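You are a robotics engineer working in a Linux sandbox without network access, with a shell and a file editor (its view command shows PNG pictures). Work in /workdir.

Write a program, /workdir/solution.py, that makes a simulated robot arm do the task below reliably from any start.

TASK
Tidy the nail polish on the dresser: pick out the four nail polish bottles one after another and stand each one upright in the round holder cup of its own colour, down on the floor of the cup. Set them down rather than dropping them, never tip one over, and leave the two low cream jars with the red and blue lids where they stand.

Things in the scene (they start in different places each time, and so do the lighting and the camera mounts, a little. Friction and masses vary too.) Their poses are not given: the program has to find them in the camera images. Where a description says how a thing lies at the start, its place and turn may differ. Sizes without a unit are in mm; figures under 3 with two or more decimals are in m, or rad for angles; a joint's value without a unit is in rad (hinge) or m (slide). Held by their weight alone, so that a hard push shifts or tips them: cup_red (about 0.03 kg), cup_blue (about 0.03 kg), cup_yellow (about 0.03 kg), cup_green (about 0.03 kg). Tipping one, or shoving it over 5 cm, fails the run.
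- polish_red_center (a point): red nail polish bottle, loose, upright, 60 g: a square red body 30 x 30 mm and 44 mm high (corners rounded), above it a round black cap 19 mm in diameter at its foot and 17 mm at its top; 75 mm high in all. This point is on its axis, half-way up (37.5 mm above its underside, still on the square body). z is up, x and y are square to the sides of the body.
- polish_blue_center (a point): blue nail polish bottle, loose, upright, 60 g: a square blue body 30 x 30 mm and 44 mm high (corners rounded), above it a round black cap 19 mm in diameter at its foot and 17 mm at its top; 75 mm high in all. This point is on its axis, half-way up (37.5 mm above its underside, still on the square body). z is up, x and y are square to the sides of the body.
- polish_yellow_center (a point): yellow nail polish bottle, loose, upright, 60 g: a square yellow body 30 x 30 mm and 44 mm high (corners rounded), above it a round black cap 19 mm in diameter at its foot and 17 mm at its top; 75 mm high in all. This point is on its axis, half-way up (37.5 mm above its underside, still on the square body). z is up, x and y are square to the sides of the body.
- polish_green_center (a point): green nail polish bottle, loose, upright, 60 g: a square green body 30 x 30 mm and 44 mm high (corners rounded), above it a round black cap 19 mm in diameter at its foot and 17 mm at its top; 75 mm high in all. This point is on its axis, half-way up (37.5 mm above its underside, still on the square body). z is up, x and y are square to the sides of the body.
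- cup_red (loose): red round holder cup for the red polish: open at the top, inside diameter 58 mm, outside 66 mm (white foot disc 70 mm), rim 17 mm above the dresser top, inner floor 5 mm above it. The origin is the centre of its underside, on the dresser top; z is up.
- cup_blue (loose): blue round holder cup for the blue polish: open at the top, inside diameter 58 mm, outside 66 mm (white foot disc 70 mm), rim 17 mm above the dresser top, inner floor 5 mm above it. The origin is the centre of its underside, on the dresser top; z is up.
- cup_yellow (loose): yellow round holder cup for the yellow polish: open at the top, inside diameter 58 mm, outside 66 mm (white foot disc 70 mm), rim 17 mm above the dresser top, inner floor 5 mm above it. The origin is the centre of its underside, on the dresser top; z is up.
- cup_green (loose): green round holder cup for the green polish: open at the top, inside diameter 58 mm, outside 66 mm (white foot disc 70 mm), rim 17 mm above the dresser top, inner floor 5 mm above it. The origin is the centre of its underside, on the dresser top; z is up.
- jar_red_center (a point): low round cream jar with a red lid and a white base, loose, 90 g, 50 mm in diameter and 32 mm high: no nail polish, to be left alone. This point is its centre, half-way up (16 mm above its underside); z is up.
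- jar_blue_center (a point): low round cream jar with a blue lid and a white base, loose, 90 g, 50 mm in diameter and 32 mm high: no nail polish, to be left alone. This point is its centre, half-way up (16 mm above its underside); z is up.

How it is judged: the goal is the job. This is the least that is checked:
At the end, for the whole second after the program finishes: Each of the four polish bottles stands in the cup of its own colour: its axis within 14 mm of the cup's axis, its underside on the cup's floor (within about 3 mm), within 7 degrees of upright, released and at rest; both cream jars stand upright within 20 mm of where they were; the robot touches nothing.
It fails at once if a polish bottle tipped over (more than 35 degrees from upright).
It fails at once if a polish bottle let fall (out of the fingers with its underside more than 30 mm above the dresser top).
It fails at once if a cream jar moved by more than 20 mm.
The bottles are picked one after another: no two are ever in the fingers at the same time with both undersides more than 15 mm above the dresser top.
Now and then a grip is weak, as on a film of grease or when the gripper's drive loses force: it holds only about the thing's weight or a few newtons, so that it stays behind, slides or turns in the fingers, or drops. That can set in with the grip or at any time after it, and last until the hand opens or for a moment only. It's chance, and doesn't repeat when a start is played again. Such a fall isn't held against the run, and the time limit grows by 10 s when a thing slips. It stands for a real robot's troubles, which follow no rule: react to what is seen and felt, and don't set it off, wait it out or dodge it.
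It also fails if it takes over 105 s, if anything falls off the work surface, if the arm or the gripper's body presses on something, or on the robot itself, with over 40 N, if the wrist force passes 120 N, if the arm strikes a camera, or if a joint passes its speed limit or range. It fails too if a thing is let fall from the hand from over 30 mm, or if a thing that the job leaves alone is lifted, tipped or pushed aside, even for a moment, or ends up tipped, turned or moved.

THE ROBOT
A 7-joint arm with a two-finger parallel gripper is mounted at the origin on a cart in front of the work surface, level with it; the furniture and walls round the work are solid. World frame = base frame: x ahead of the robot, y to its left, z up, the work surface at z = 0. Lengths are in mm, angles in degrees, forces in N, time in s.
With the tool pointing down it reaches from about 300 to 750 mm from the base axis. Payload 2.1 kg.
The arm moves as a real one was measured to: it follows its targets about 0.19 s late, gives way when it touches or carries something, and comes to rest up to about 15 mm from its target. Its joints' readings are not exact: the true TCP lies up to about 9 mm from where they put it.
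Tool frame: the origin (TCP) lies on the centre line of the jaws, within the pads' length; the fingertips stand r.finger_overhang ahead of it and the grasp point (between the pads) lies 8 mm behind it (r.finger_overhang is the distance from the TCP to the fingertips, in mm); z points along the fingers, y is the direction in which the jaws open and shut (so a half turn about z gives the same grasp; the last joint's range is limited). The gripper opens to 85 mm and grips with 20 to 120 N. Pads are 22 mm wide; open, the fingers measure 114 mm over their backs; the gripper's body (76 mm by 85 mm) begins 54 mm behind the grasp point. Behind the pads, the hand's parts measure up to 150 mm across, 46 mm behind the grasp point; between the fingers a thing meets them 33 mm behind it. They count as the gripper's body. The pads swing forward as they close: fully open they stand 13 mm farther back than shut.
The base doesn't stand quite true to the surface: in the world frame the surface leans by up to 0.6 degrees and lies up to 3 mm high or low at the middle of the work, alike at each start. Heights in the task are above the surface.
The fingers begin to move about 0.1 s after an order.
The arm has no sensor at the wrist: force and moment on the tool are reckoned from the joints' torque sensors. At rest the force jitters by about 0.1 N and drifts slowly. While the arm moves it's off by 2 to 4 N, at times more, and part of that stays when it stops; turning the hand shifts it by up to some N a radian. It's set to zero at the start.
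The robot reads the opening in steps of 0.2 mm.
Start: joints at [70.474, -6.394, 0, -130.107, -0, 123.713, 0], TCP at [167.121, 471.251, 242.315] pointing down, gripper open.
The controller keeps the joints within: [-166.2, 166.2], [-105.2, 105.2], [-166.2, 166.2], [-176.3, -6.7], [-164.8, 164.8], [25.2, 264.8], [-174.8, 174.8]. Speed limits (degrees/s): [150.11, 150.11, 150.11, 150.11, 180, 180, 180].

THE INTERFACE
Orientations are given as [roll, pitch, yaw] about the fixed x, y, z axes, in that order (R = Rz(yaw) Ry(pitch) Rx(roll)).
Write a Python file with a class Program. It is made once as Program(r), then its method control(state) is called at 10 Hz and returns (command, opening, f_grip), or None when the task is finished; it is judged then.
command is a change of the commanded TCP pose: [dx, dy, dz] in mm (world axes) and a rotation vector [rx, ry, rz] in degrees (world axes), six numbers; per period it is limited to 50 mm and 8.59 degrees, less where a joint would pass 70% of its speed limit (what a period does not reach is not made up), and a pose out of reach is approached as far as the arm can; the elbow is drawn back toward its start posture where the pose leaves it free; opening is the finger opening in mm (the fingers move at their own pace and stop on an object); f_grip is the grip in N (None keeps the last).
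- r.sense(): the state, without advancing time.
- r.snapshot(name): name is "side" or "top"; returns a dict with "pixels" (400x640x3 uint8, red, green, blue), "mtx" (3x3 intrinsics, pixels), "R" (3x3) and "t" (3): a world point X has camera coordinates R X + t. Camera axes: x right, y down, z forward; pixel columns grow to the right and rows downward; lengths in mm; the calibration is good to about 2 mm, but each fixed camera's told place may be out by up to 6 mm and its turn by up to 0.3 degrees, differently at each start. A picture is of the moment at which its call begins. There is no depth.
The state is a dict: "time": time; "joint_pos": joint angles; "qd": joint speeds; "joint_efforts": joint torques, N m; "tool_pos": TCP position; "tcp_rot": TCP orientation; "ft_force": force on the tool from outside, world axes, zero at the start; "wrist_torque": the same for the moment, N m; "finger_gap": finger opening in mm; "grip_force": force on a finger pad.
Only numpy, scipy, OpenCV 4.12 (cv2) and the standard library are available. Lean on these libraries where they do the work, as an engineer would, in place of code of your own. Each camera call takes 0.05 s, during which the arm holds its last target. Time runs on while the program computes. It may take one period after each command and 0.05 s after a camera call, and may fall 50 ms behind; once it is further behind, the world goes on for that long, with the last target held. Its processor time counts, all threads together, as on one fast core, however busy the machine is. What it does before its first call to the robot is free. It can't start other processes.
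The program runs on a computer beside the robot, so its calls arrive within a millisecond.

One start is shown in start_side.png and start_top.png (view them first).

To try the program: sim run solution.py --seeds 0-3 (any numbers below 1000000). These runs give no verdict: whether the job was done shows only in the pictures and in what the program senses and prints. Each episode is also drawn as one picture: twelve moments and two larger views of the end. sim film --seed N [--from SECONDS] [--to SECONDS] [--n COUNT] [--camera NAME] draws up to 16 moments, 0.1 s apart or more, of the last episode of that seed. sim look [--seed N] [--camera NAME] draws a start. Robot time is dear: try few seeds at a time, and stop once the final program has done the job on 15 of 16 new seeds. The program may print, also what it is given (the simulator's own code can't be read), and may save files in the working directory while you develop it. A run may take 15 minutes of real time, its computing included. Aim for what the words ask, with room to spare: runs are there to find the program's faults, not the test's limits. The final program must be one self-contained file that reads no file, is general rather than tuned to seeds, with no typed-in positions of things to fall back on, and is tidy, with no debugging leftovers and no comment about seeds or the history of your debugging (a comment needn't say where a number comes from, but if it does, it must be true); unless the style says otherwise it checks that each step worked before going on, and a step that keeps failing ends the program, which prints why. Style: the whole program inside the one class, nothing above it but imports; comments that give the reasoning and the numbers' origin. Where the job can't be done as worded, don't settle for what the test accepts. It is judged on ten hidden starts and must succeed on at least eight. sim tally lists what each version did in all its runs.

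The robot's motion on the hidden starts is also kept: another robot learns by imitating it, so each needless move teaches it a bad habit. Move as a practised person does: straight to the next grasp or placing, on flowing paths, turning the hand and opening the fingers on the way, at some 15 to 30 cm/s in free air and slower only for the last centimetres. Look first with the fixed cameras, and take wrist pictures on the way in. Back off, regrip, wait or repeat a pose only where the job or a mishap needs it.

View /workdir/start_side.png

View /workdir/start_top.png

```bash
cd /workdir; ls -la; sim --help; sim run --help; nproc; python3 -V
```

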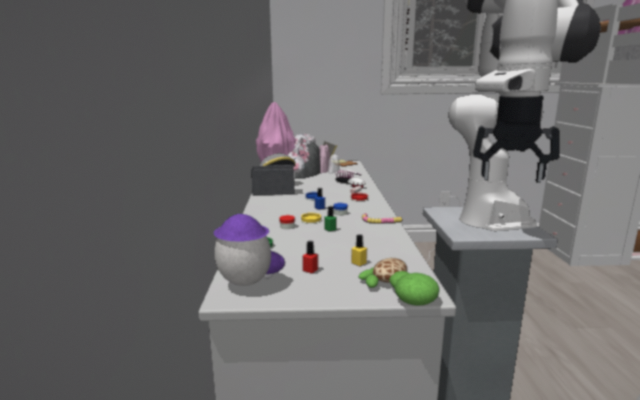

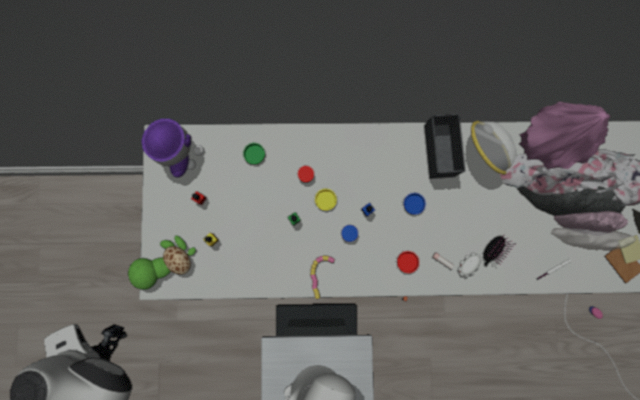

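```text
total 608
drwxr-xr-x  3 agent agent   4096 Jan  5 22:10 .
drwxr-xr-x 23 root  root    4096 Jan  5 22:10 ..
drwxr-xr-x  2 agent agent   4096 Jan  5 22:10 pics
-rw-r--r--  1 agent agent 250293 Jan  1  1970 start_side.png
-rw-r--r--  1 agent agent 353859 Jan  1  1970 start_top.png
usage: sim [-h] {run,look,film,tally} ...

positional arguments:
  {run,look,film,tally}

options:
  -h, --help            show this help message and exit
usage: sim run [-h] [--seeds SEEDS] [--film] program

positional arguments:
  program

options:
  -h, --help     show this help message and exit
  --seeds SEEDS
  --film
4
Python 3.13.15
```

```bash
cd /workdir; sim look --help; sim film --help; mkdir -p d; cat > probe.py <<'E'
import numpy as np, pickle, time
class Program:
    def __init__(s,r):
        s.r=r
    def control(s,st):
        r=s.r
        d={'st':st,'top':[r.snapshot('top') for i in range(3)],'side':[r.snapshot('side') for i in range(3)]}
        np.set_printoptions(precision=3,suppress=True)
        print(st, r.finger_overhang,[a for a in dir(r) if a[0]!='_'])
        for n in('top','side'):
            c=d[n][0];print(n,c['mtx'],c['R'],-np.array(c['R']).T@c['t'])
        pickle.dump(d,open('d/p%d.pkl'%(time.time()*1000),'wb'))
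        return None
E
time sim run probe.py --seeds 0-1; ls d pics
```

```text
usage: sim look [-h] [--seed SEED] [--camera CAMERA]

options:
  -h, --help       show this help message and exit
  --seed SEED
  --camera CAMERA
usage: sim film [-h] [--seed SEED] [--from START] [--to STOP] [--n N]
                [--camera CAMERA]

options:
  -h, --help       show this help message and exit
  --seed SEED
  --from START
  --to STOP
  --n N
  --camera CAMERA
seed 0: ran (1.6 s)
  peaks (forces smoothed over 0.04 s; joint_speed as a share of its limit): {'wrist_N': 0.04, 'joint_speed': 0.0}
  printed:
    {'time': 0.0, 'joint_pos': array([  70.474,   -6.284,    0.   , -130.132,   -0.   ,  123.722,
              0.   ]), 'qd': array([-0.215, -0.073, -0.153, -0.001,  0.106,  0.3  ,  0.054]), 'joint_efforts': array([  0.212, -26.922,   0.182,  23.154,   0.666,   2.464,   0.079]), 'tool_pos': array([167.015, 470.956, 241.169]), 'tcp_rot': array([180.   ,   0.126,  70.474]), 'ft_force': array([0., 0., 0.]), 'wrist_torque': array([-0.002, -0.001, -0.003]), 'grip_force': 0.0, 'finger_gap': 85.491} 11.0 ['PlanningError', 'finger_overhang', 'sense', 'snapshot']
    top [[470.179   0.    324.105]
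     [  0.    470.179 204.403]
     [  0.      0.      1.   ]] [[ 0.003 -1.     0.006]
     [-0.994 -0.003 -0.112]
     [ 0.112 -0.006 -0.994]] [ 383.168   16.61  1361.71 ]
    side [[422.756   0.    312.408]
     [  0.    422.756 202.58 ]
     [  0.      0.      1.   ]] [[-1.     0.015 -0.022]
     [ 0.026  0.27  -0.963]
     [-0.009 -0.963 -0.27 ]] [ 525.106 1264.482  414.808]
seed 1: ran (1.6 s)
  peaks (forces smoothed over 0.04 s; joint_speed as a share of its limit): {'wrist_N': 0.04, 'joint_speed': 0.0}
  printed:
    {'time': 0.0, 'joint_pos': array([  70.474,   -6.283,    0.   , -130.132,    0.   ,  123.723,
             -0.   ]), 'qd': array([-0.185,  0.002,  0.232,  0.174,  0.131,  0.147,  0.111]), 'joint_efforts': array([  0.219, -26.869,   0.207,  23.217,   0.713,   2.485,   0.079]), 'tool_pos': array([167.016, 470.957, 241.165]), 'tcp_rot': array([-180.   ,    0.126,   70.474]), 'ft_force': array([0., 0., 0.]), 'wrist_torque': array([ 0.003, -0.008,  0.002]), 'grip_force': 0.0, 'finger_gap': 85.491} 11.0 ['PlanningError', 'finger_overhang', 'sense', 'snapshot']
    top [[470.179   0.    324.105]
     [  0.    470.179 204.403]
     [  0.      0.      1.   ]] [[-0.019 -1.     0.009]
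     [-0.996  0.018 -0.088]
     [ 0.088 -0.011 -0.996]] [ 382.984    5.899 1357.273]
    side [[422.756   0.    312.408]
     [  0.    422.756 202.58 ]
     [  0.      0.      1.   ]] [[-0.999  0.031 -0.017]
     [ 0.025  0.29  -0.957]
     [-0.025 -0.957 -0.29 ]] [ 542.478 1269.581  438.144]
2 run
d:
p1799187150607.pkl
p1799187150793.pkl

pics:

real	0m10.563s
user	0m0.023s
sys	0m0.020s
```

```bash
cd /workdir; sim run probe.py --seeds 2-11 | grep -v '^ '; sim look --seed 3; ls -la . pics d; cat > v.py <<'E'
import pickle,glob,cv2,numpy as np
F=sorted(glob.glob('d/p*.pkl'))
D=[pickle.load(open(f,'rb')) for f in F]
for n,(x0,x1,y0,y1) in dict(top=(110,530,100,310),side=(180,460,130,320)).items():
    ims=[cv2.resize(d[n][0]['pixels'][y0:y1,x0:x1,::-1],None,fx=1.5 if n=='top' else 2,fy=1.5 if n=='top' else 2,interpolation=cv2.INTER_CUBIC) for d in D]
    cv2.imwrite(n+'_all.png',np.vstack([np.hstack(ims[i:i+3]) for i in range(0,12,3)]))
a=[d['pixels'].astype(float) for d in D[0]['top']];print((a[0]-a[1]).std())
E
python3 v.py
```

View /workdir/top_all.png

View /workdir/side_all.png

```text
seed 2: ran (1.6 s)
seed 3: ran (1.6 s)
seed 4: ran (1.6 s)
seed 5: ran (1.6 s)
seed 6: ran (1.6 s)
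seed 7: ran (1.6 s)
seed 8: ran (1.6 s)
seed 9: ran (1.6 s)
seed 10: ran (1.6 s)
seed 11: ran (1.6 s)
10 run
picture: /workdir/pics/look_1.png
.:
total 616
drwxr-xr-x  4 agent agent   4096 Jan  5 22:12 .
drwxr-xr-x 23 root  root    4096 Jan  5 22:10 ..
drwxr-xr-x  2 agent agent   4096 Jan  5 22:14 d
drwxr-xr-x  2 agent agent   4096 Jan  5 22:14 pics
-rw-r--r--  1 agent agent    548 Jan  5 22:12 probe.py
-rw-r--r--  1 agent agent 250293 Jan  1  1970 start_side.png
-rw-r--r--  1 agent agent 353859 Jan  1  1970 start_top.png

d:
total 54056
drwxr-xr-x 2 agent agent    4096 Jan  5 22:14 .
drwxr-xr-x 4 agent agent    4096 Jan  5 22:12 ..
-rw-r--r-- 1 agent agent 4610749 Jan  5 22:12 p1799187150607.pkl
-rw-r--r-- 1 agent agent 4610749 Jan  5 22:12 p1799187150793.pkl
-rw-r--r-- 1 agent agent 4610749 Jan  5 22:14 p1799187253225.pkl
-rw-r--r-- 1 agent agent 4610749 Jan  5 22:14 p1799187253591.pkl
-rw-r--r-- 1 agent agent 4610749 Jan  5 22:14 p1799187255326.pkl
-rw-r--r-- 1 agent agent 4610749 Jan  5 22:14 p1799187255856.pkl
-rw-r--r-- 1 agent agent 4610749 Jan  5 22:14 p1799187264275.pkl
-rw-r--r-- 1 agent agent 4610749 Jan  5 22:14 p1799187266223.pkl
-rw-r--r-- 1 agent agent 4610749 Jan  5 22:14 p1799187267508.pkl
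-rw-r--r-- 1 agent agent 4610749 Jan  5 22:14 p1799187268299.pkl
-rw-r--r-- 1 agent agent 4610749 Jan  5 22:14 p1799187272489.pkl
-rw-r--r-- 1 agent agent 4610749 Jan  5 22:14 p1799187273840.pkl

pics:
total 252
drwxr-xr-x 2 agent agent   4096 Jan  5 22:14 .
drwxr-xr-x 4 agent agent   4096 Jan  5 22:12 ..
-rw-r--r-- 1 agent agent 246276 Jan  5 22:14 look_1.png
2.1088710734929426
```

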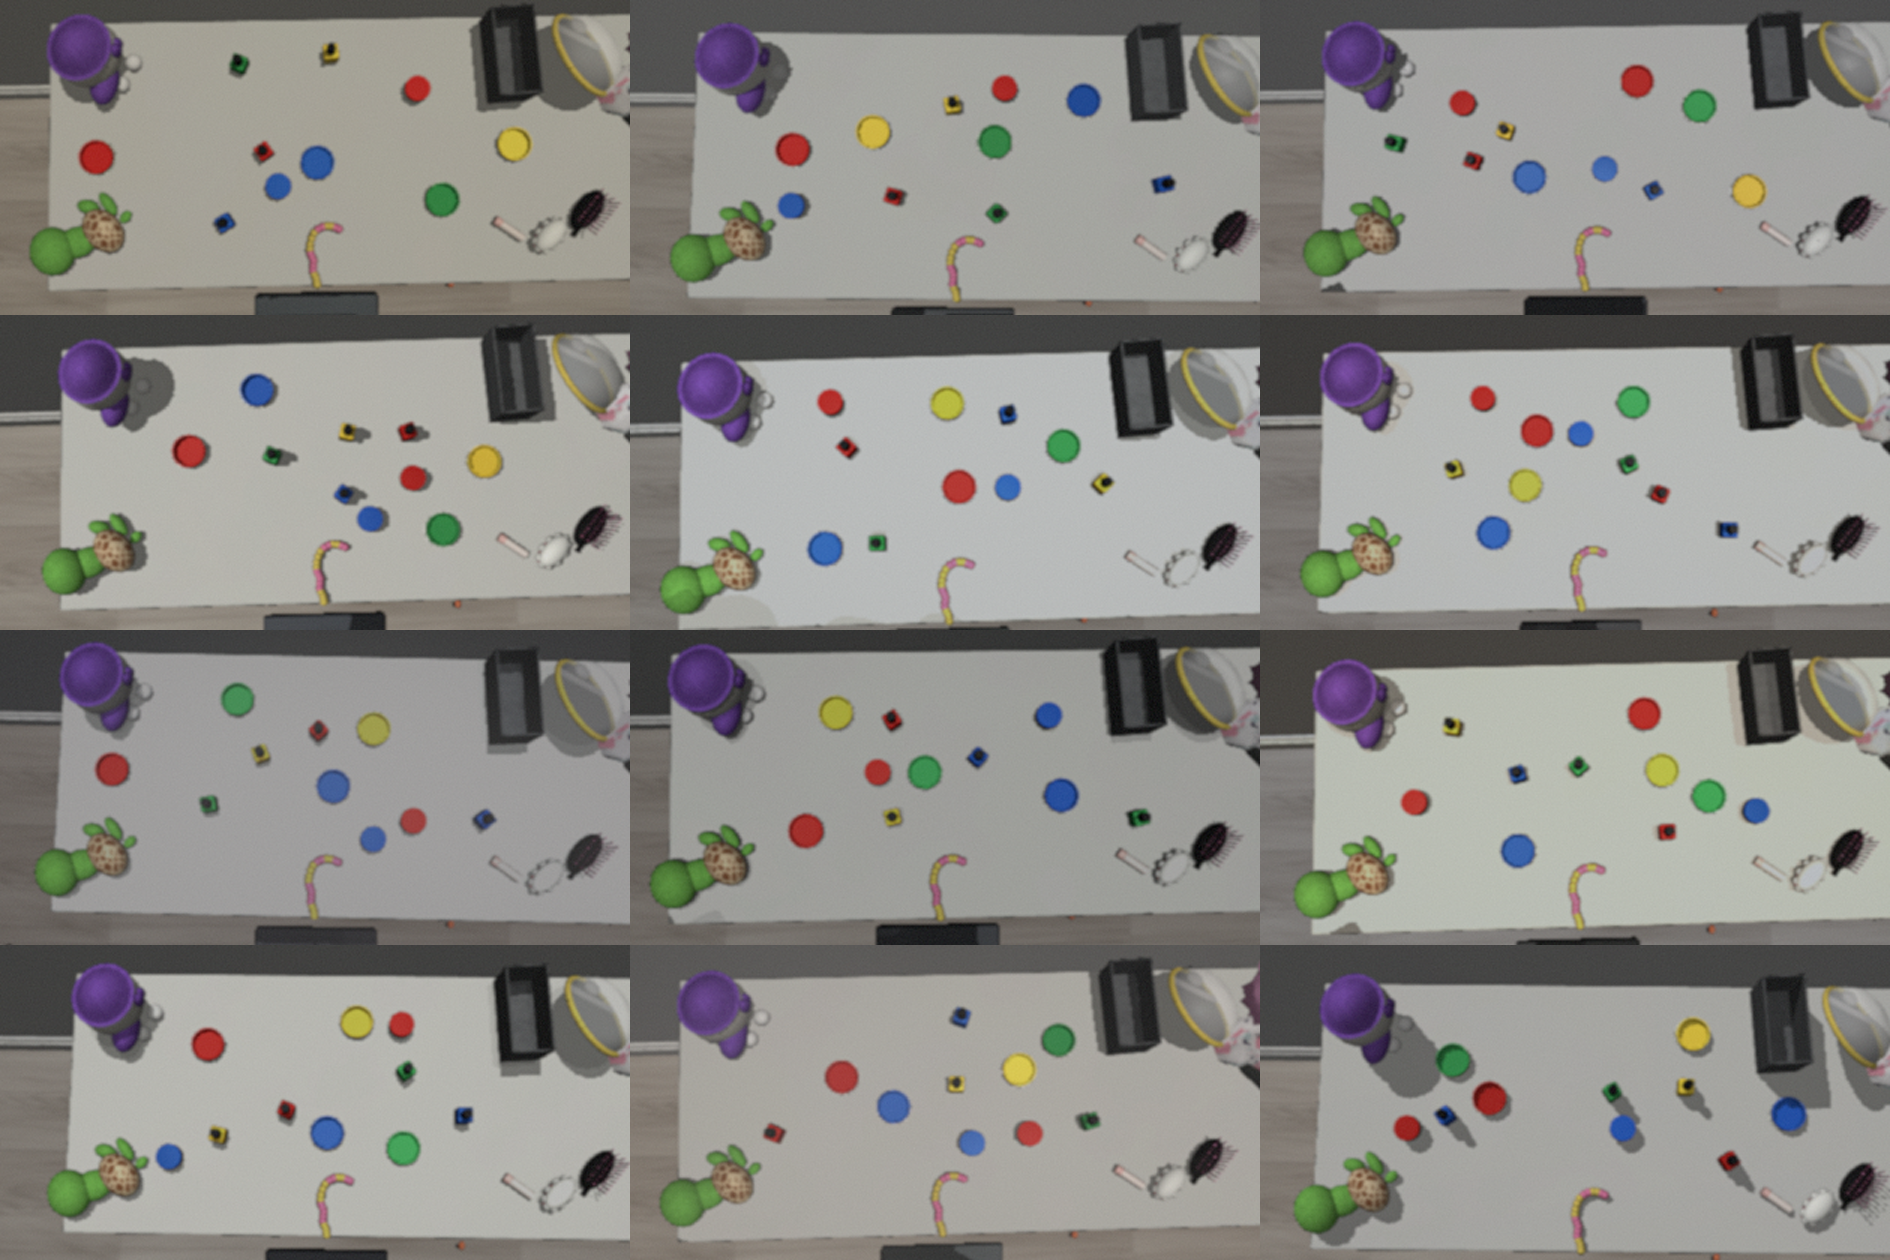

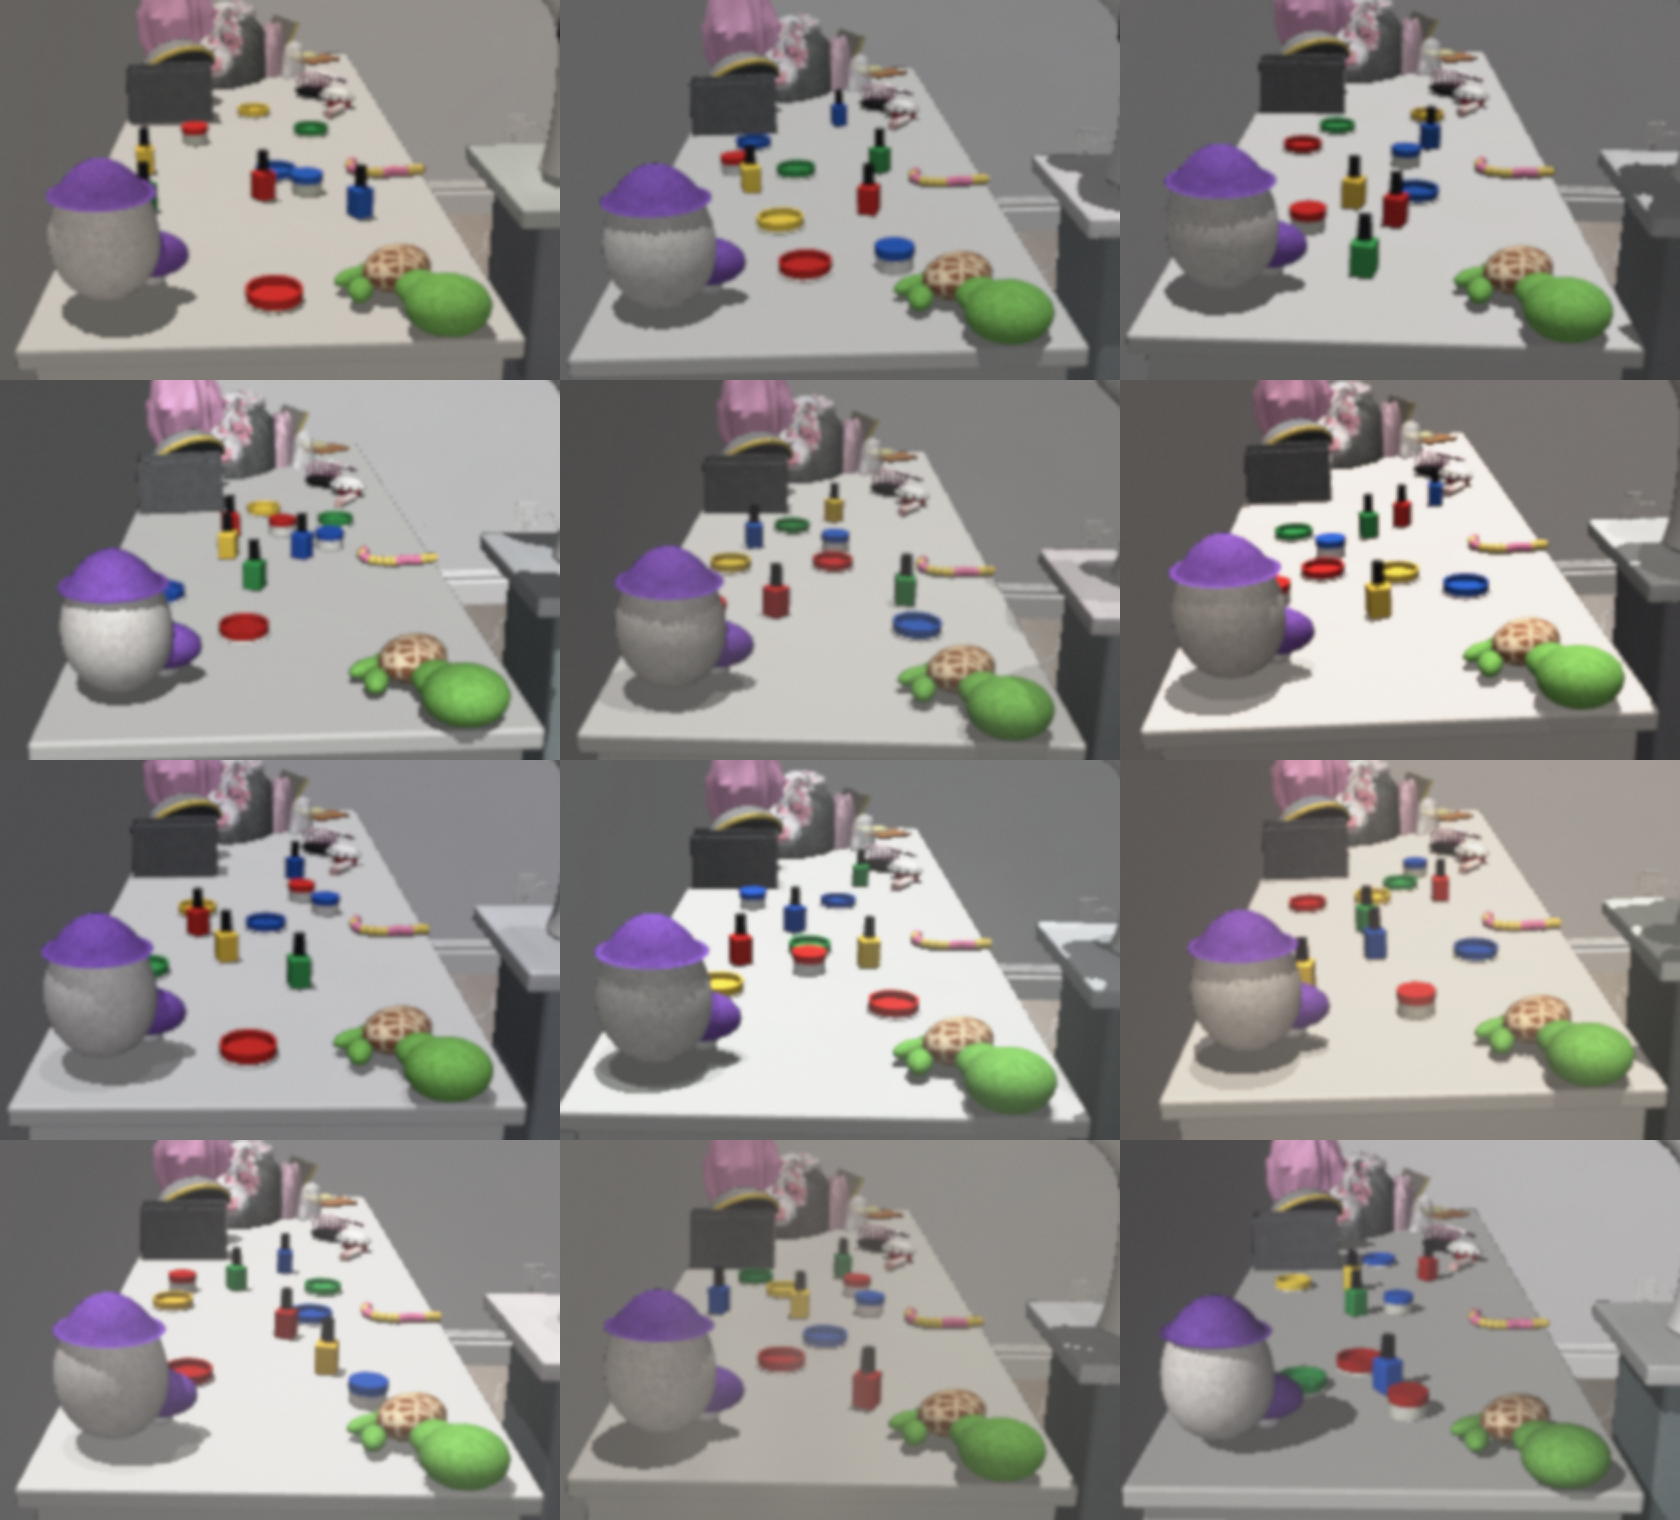

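```bash
cd /workdir; cat > v2.py <<'E'
import pickle,glob,cv2,numpy as np
F=sorted(glob.glob('d/p*.pkl'))
D=[pickle.load(open(f,'rb')) for f in F]
rows=[]
for d in D:
    c=d['top'][0];im=c['pixels'];hsv=cv2.cvtColor(im,cv2.COLOR_RGB2HSV)
    R=c['R'];C=-R.T@c['t'];row=[]
    for n,h in dict(r=0,y=25,g=67,b=110).items():
        m=(np.abs((hsv[...,0].astype(int)-h+90)%180-90)<11)&(hsv[...,1]>90)&(np.ptp(im,axis=2)>30)
        k,l,s,ce=cv2.connectedComponentsWithStats(m.astype(np.uint8))
        o=[]
        for i in range(1,k):
            v=R.T@np.linalg.solve(c['mtx'],[*ce[i],1]);P=C+v*(25-C[2])/v[2]
            if s[i,4]>12 and 330<P[0]<800 and abs(P[1])<480:
                o.append((int(s[i,4]),P[:2].astype(int).tolist(),np.median(hsv[l==i],0).astype(int).tolist()))
                if s[i,4]<150 and max(s[i,2:4])<18 and min(s[i,2:4])>8 and P[0]>385:
                    x,y=ce[i].astype(int);row.append(cv2.resize(im[y-12:y+12,x-12:x+12,::-1],None,fx=8,fy=8,interpolation=0))
        print(n,o)
    row=(row+[np.zeros((192,192,3),np.uint8)]*4)[:4];rows.append(np.hstack(row))
cv2.imwrite('z.png',np.hstack([np.vstack(rows[:6]),np.vstack(rows[6:])]))
d=D[3]
cv2.imwrite('z2.png',np.hstack([cv2.resize(d['side'][0]['pixels'][50:200,450:590,::-1],None,fx=6,fy=6,interpolation=0),cv2.resize(d['side'][0]['pixels'][150:300,260:400,::-1],None,fx=6,fy=6,interpolation=0)]))
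E
python3 v2.py
```

View /workdir/z.png

View /workdir/z2.png

```text
r [(248, [629, -194], [1, 201, 175]), (424, [508, 417], [1, 205, 169]), (96, [513, 100], [1, 181, 125]), (22, [366, -2], [172, 107, 168]), (21, [365, -35], [171, 109, 169])]
y [(106, [699, -29], [24, 174, 120]), (428, [518, -376], [26, 173, 198]), (260, [368, 406], [16, 97, 129]), (26, [371, -20], [23, 135, 165]), (67, [343, 14], [23, 141, 155])]
g [(57, [680, 143], [65, 164, 82]), (369, [415, -234], [65, 153, 126])]
b [(377, [490, 0], [109, 183, 154]), (223, [446, 74], [109, 184, 154]), (79, [380, 174], [110, 180, 115])]
r [(232, [668, -92], [1, 198, 166]), (401, [547, 312], [1, 192, 172]), (91, [458, 118], [1, 178, 121])]
y [(97, [633, 7], [24, 168, 139]), (401, [582, 159], [25, 172, 205]), (22, [378, -26], [24, 133, 168]), (60, [350, 7], [24, 135, 161])]
g [(351, [564, -74], [67, 149, 126]), (62, [427, -74], [66, 142, 101])]
b [(367, [645, -245], [110, 196, 144]), (89, [483, -391], [110, 190, 107]), (233, [441, 311], [109, 181, 156])]
r [(366, [662, -114], [1, 192, 168]), (228, [623, 226], [1, 191, 167]), (77, [509, 203], [1, 179, 133])]
y [(84, [566, 141], [23, 160, 148]), (400, [444, -326], [23, 165, 205]), (23, [374, -32], [24, 127, 166]), (55, [346, 1], [24, 135, 158])]
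g [(354, [611, -235], [67, 148, 145]), (69, [545, 354], [67, 153, 103])]
b [(210, [491, -48], [109, 157, 170]), (362, [477, 97], [109, 157, 171]), (70, [447, -139], [110, 147, 125])]
r [(80, [591, -172], [1, 199, 110]), (383, [567, 253], [1, 186, 175]), (228, [501, -180], [1, 200, 161])]
y [(82, [594, -55], [24, 167, 140]), (393, [530, -320], [24, 181, 193]), (22, [389, 427], [15, 97, 153]), (21, [379, -25], [24, 132, 176]), (62, [352, 7], [24, 137, 173]), (15, [372, 421], [16, 96, 156]), (33, [358, 381], [15, 97, 113])]
g [(48, [549, 91], [66, 144, 100]), (358, [400, -234], [66, 153, 127])]
b [(355, [684, 118], [110, 180, 160]), (73, [474, -44], [111, 167, 112]), (217, [425, -94], [110, 184, 158])]
r [(228, [680, 214], [1, 192, 179]), (83, [590, 182], [1, 185, 139]), (383, [510, -26], [1, 182, 179])]
y [(369, [671, -9], [30, 166, 185]), (89, [506, -297], [27, 170, 139]), (24, [369, -25], [27, 117, 175]), (57, [342, 8], [27, 128, 172]), (16, [348, 374], [15, 95, 143])]
g [(354, [581, -228], [67, 154, 151]), (70, [408, 128], [66, 146, 115])]
b [(73, [643, -122], [109, 184, 120]), (221, [506, -119], [108, 178, 182]), (396, [401, 228], [108, 178, 180])]
r [(219, [674, 184], [1, 193, 177]), (360, [606, 78], [1, 189, 176]), (77, [476, -157], [1, 173, 122])]
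y [(78, [532, 238], [28, 164, 142]), (361, [500, 102], [30, 151, 183]), (37, [392, 414], [15, 97, 151]), (22, [373, -26], [25, 124, 172]), (27, [368, 418], [17, 96, 151]), (56, [347, 6], [26, 135, 167]), (25, [349, 378], [16, 95, 152]), (14, [348, 410], [17, 95, 135])]
g [(335, [661, -111], [67, 147, 164]), (56, [533, -96], [66, 143, 118])]
b [(211, [600, -6], [109, 179, 181]), (372, [409, 164], [109, 177, 180]), (73, [405, -285], [110, 180, 110])]
r [(58, [620, -5], [1, 138, 116]), (377, [537, 393], [1, 171, 153]), (221, [451, -192], [1, 151, 155])]
y [(354, [629, -112], [29, 131, 157]), (63, [572, 105], [27, 124, 132]), (17, [374, -30], [26, 111, 152]), (48, [347, 3], [26, 113, 147])]
g [(328, [681, 155], [67, 128, 140]), (41, [473, 198], [66, 110, 107])]
b [(354, [514, -36], [110, 142, 153]), (55, [458, -326], [112, 127, 114]), (208, [413, -115], [111, 146, 154])]
r [(84, [639, 83], [1, 187, 116]), (232, [541, 111], [1, 183, 161]), (409, [432, 246], [1, 186, 159])]
y [(390, [656, 191], [30, 163, 164]), (85, [455, 84], [27, 155, 139]), (23, [376, -27], [25, 128, 152]), (60, [349, 6], [25, 134, 146])]
g [(363, [539, 23], [67, 148, 141]), (69, [448, -381], [67, 160, 90])]
b [(229, [647, -216], [110, 192, 152]), (74, [566, -77], [111, 181, 114]), (383, [492, -235], [110, 191, 155])]
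r [(371, [669, -141], [1, 194, 179]), (242, [506, 306], [2, 185, 180]), (86, [435, -174], [2, 174, 140])]
y [(86, [649, 231], [27, 167, 134]), (374, [556, -172], [31, 158, 188]), (270, [373, 398], [16, 99, 152]), (25, [373, -28], [25, 130, 178]), (63, [345, 5], [25, 135, 173])]
g [(57, [563, -9], [65, 148, 123]), (354, [503, -260], [66, 151, 163])]
b [(68, [554, 107], [110, 171, 115]), (214, [471, -349], [109, 181, 158]), (373, [408, 109], [109, 170, 169])]
r [(218, [680, -143], [1, 187, 174]), (368, [637, 235], [1, 189, 173]), (81, [509, 79], [1, 169, 111])]
y [(368, [685, -55], [28, 162, 186]), (86, [460, 210], [24, 166, 130]), (20, [392, 428], [15, 94, 139]), (23, [380, -24], [25, 129, 171]), (55, [354, 8], [25, 135, 164])]
g [(65, [586, -150], [66, 152, 95]), (363, [438, -145], [67, 145, 161])]
b [(71, [500, -259], [110, 176, 96]), (364, [466, 0], [109, 167, 173]), (222, [417, 304], [109, 178, 161])]
r [(370, [572, 187], [1, 166, 165]), (224, [451, -173], [1, 166, 176]), (78, [465, 317], [1, 147, 130])]
y [(386, [577, -158], [26, 158, 214]), (84, [550, -34], [24, 138, 152]), (20, [374, -24], [23, 123, 170]), (54, [346, 9], [23, 127, 163])]
g [(330, [633, -238], [67, 136, 128]), (32, [469, -287], [65, 114, 99])]
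b [(58, [680, -49], [111, 147, 122]), (346, [511, 88], [110, 150, 166]), (210, [436, -61], [110, 146, 174])]
r [(393, [540, 173], [1, 200, 147]), (236, [481, 328], [1, 200, 152]), (84, [426, -277], [1, 197, 111])]
y [(403, [669, -215], [25, 179, 190]), (97, [564, -198], [25, 178, 126]), (24, [366, -27], [24, 130, 169]), (66, [339, 4], [24, 135, 165])]
g [(367, [613, 245], [68, 156, 127]), (60, [554, -57], [67, 153, 92])]
b [(410, [516, -395], [110, 199, 147]), (86, [505, 255], [111, 192, 97]), (238, [486, -80], [110, 195, 165])]
```

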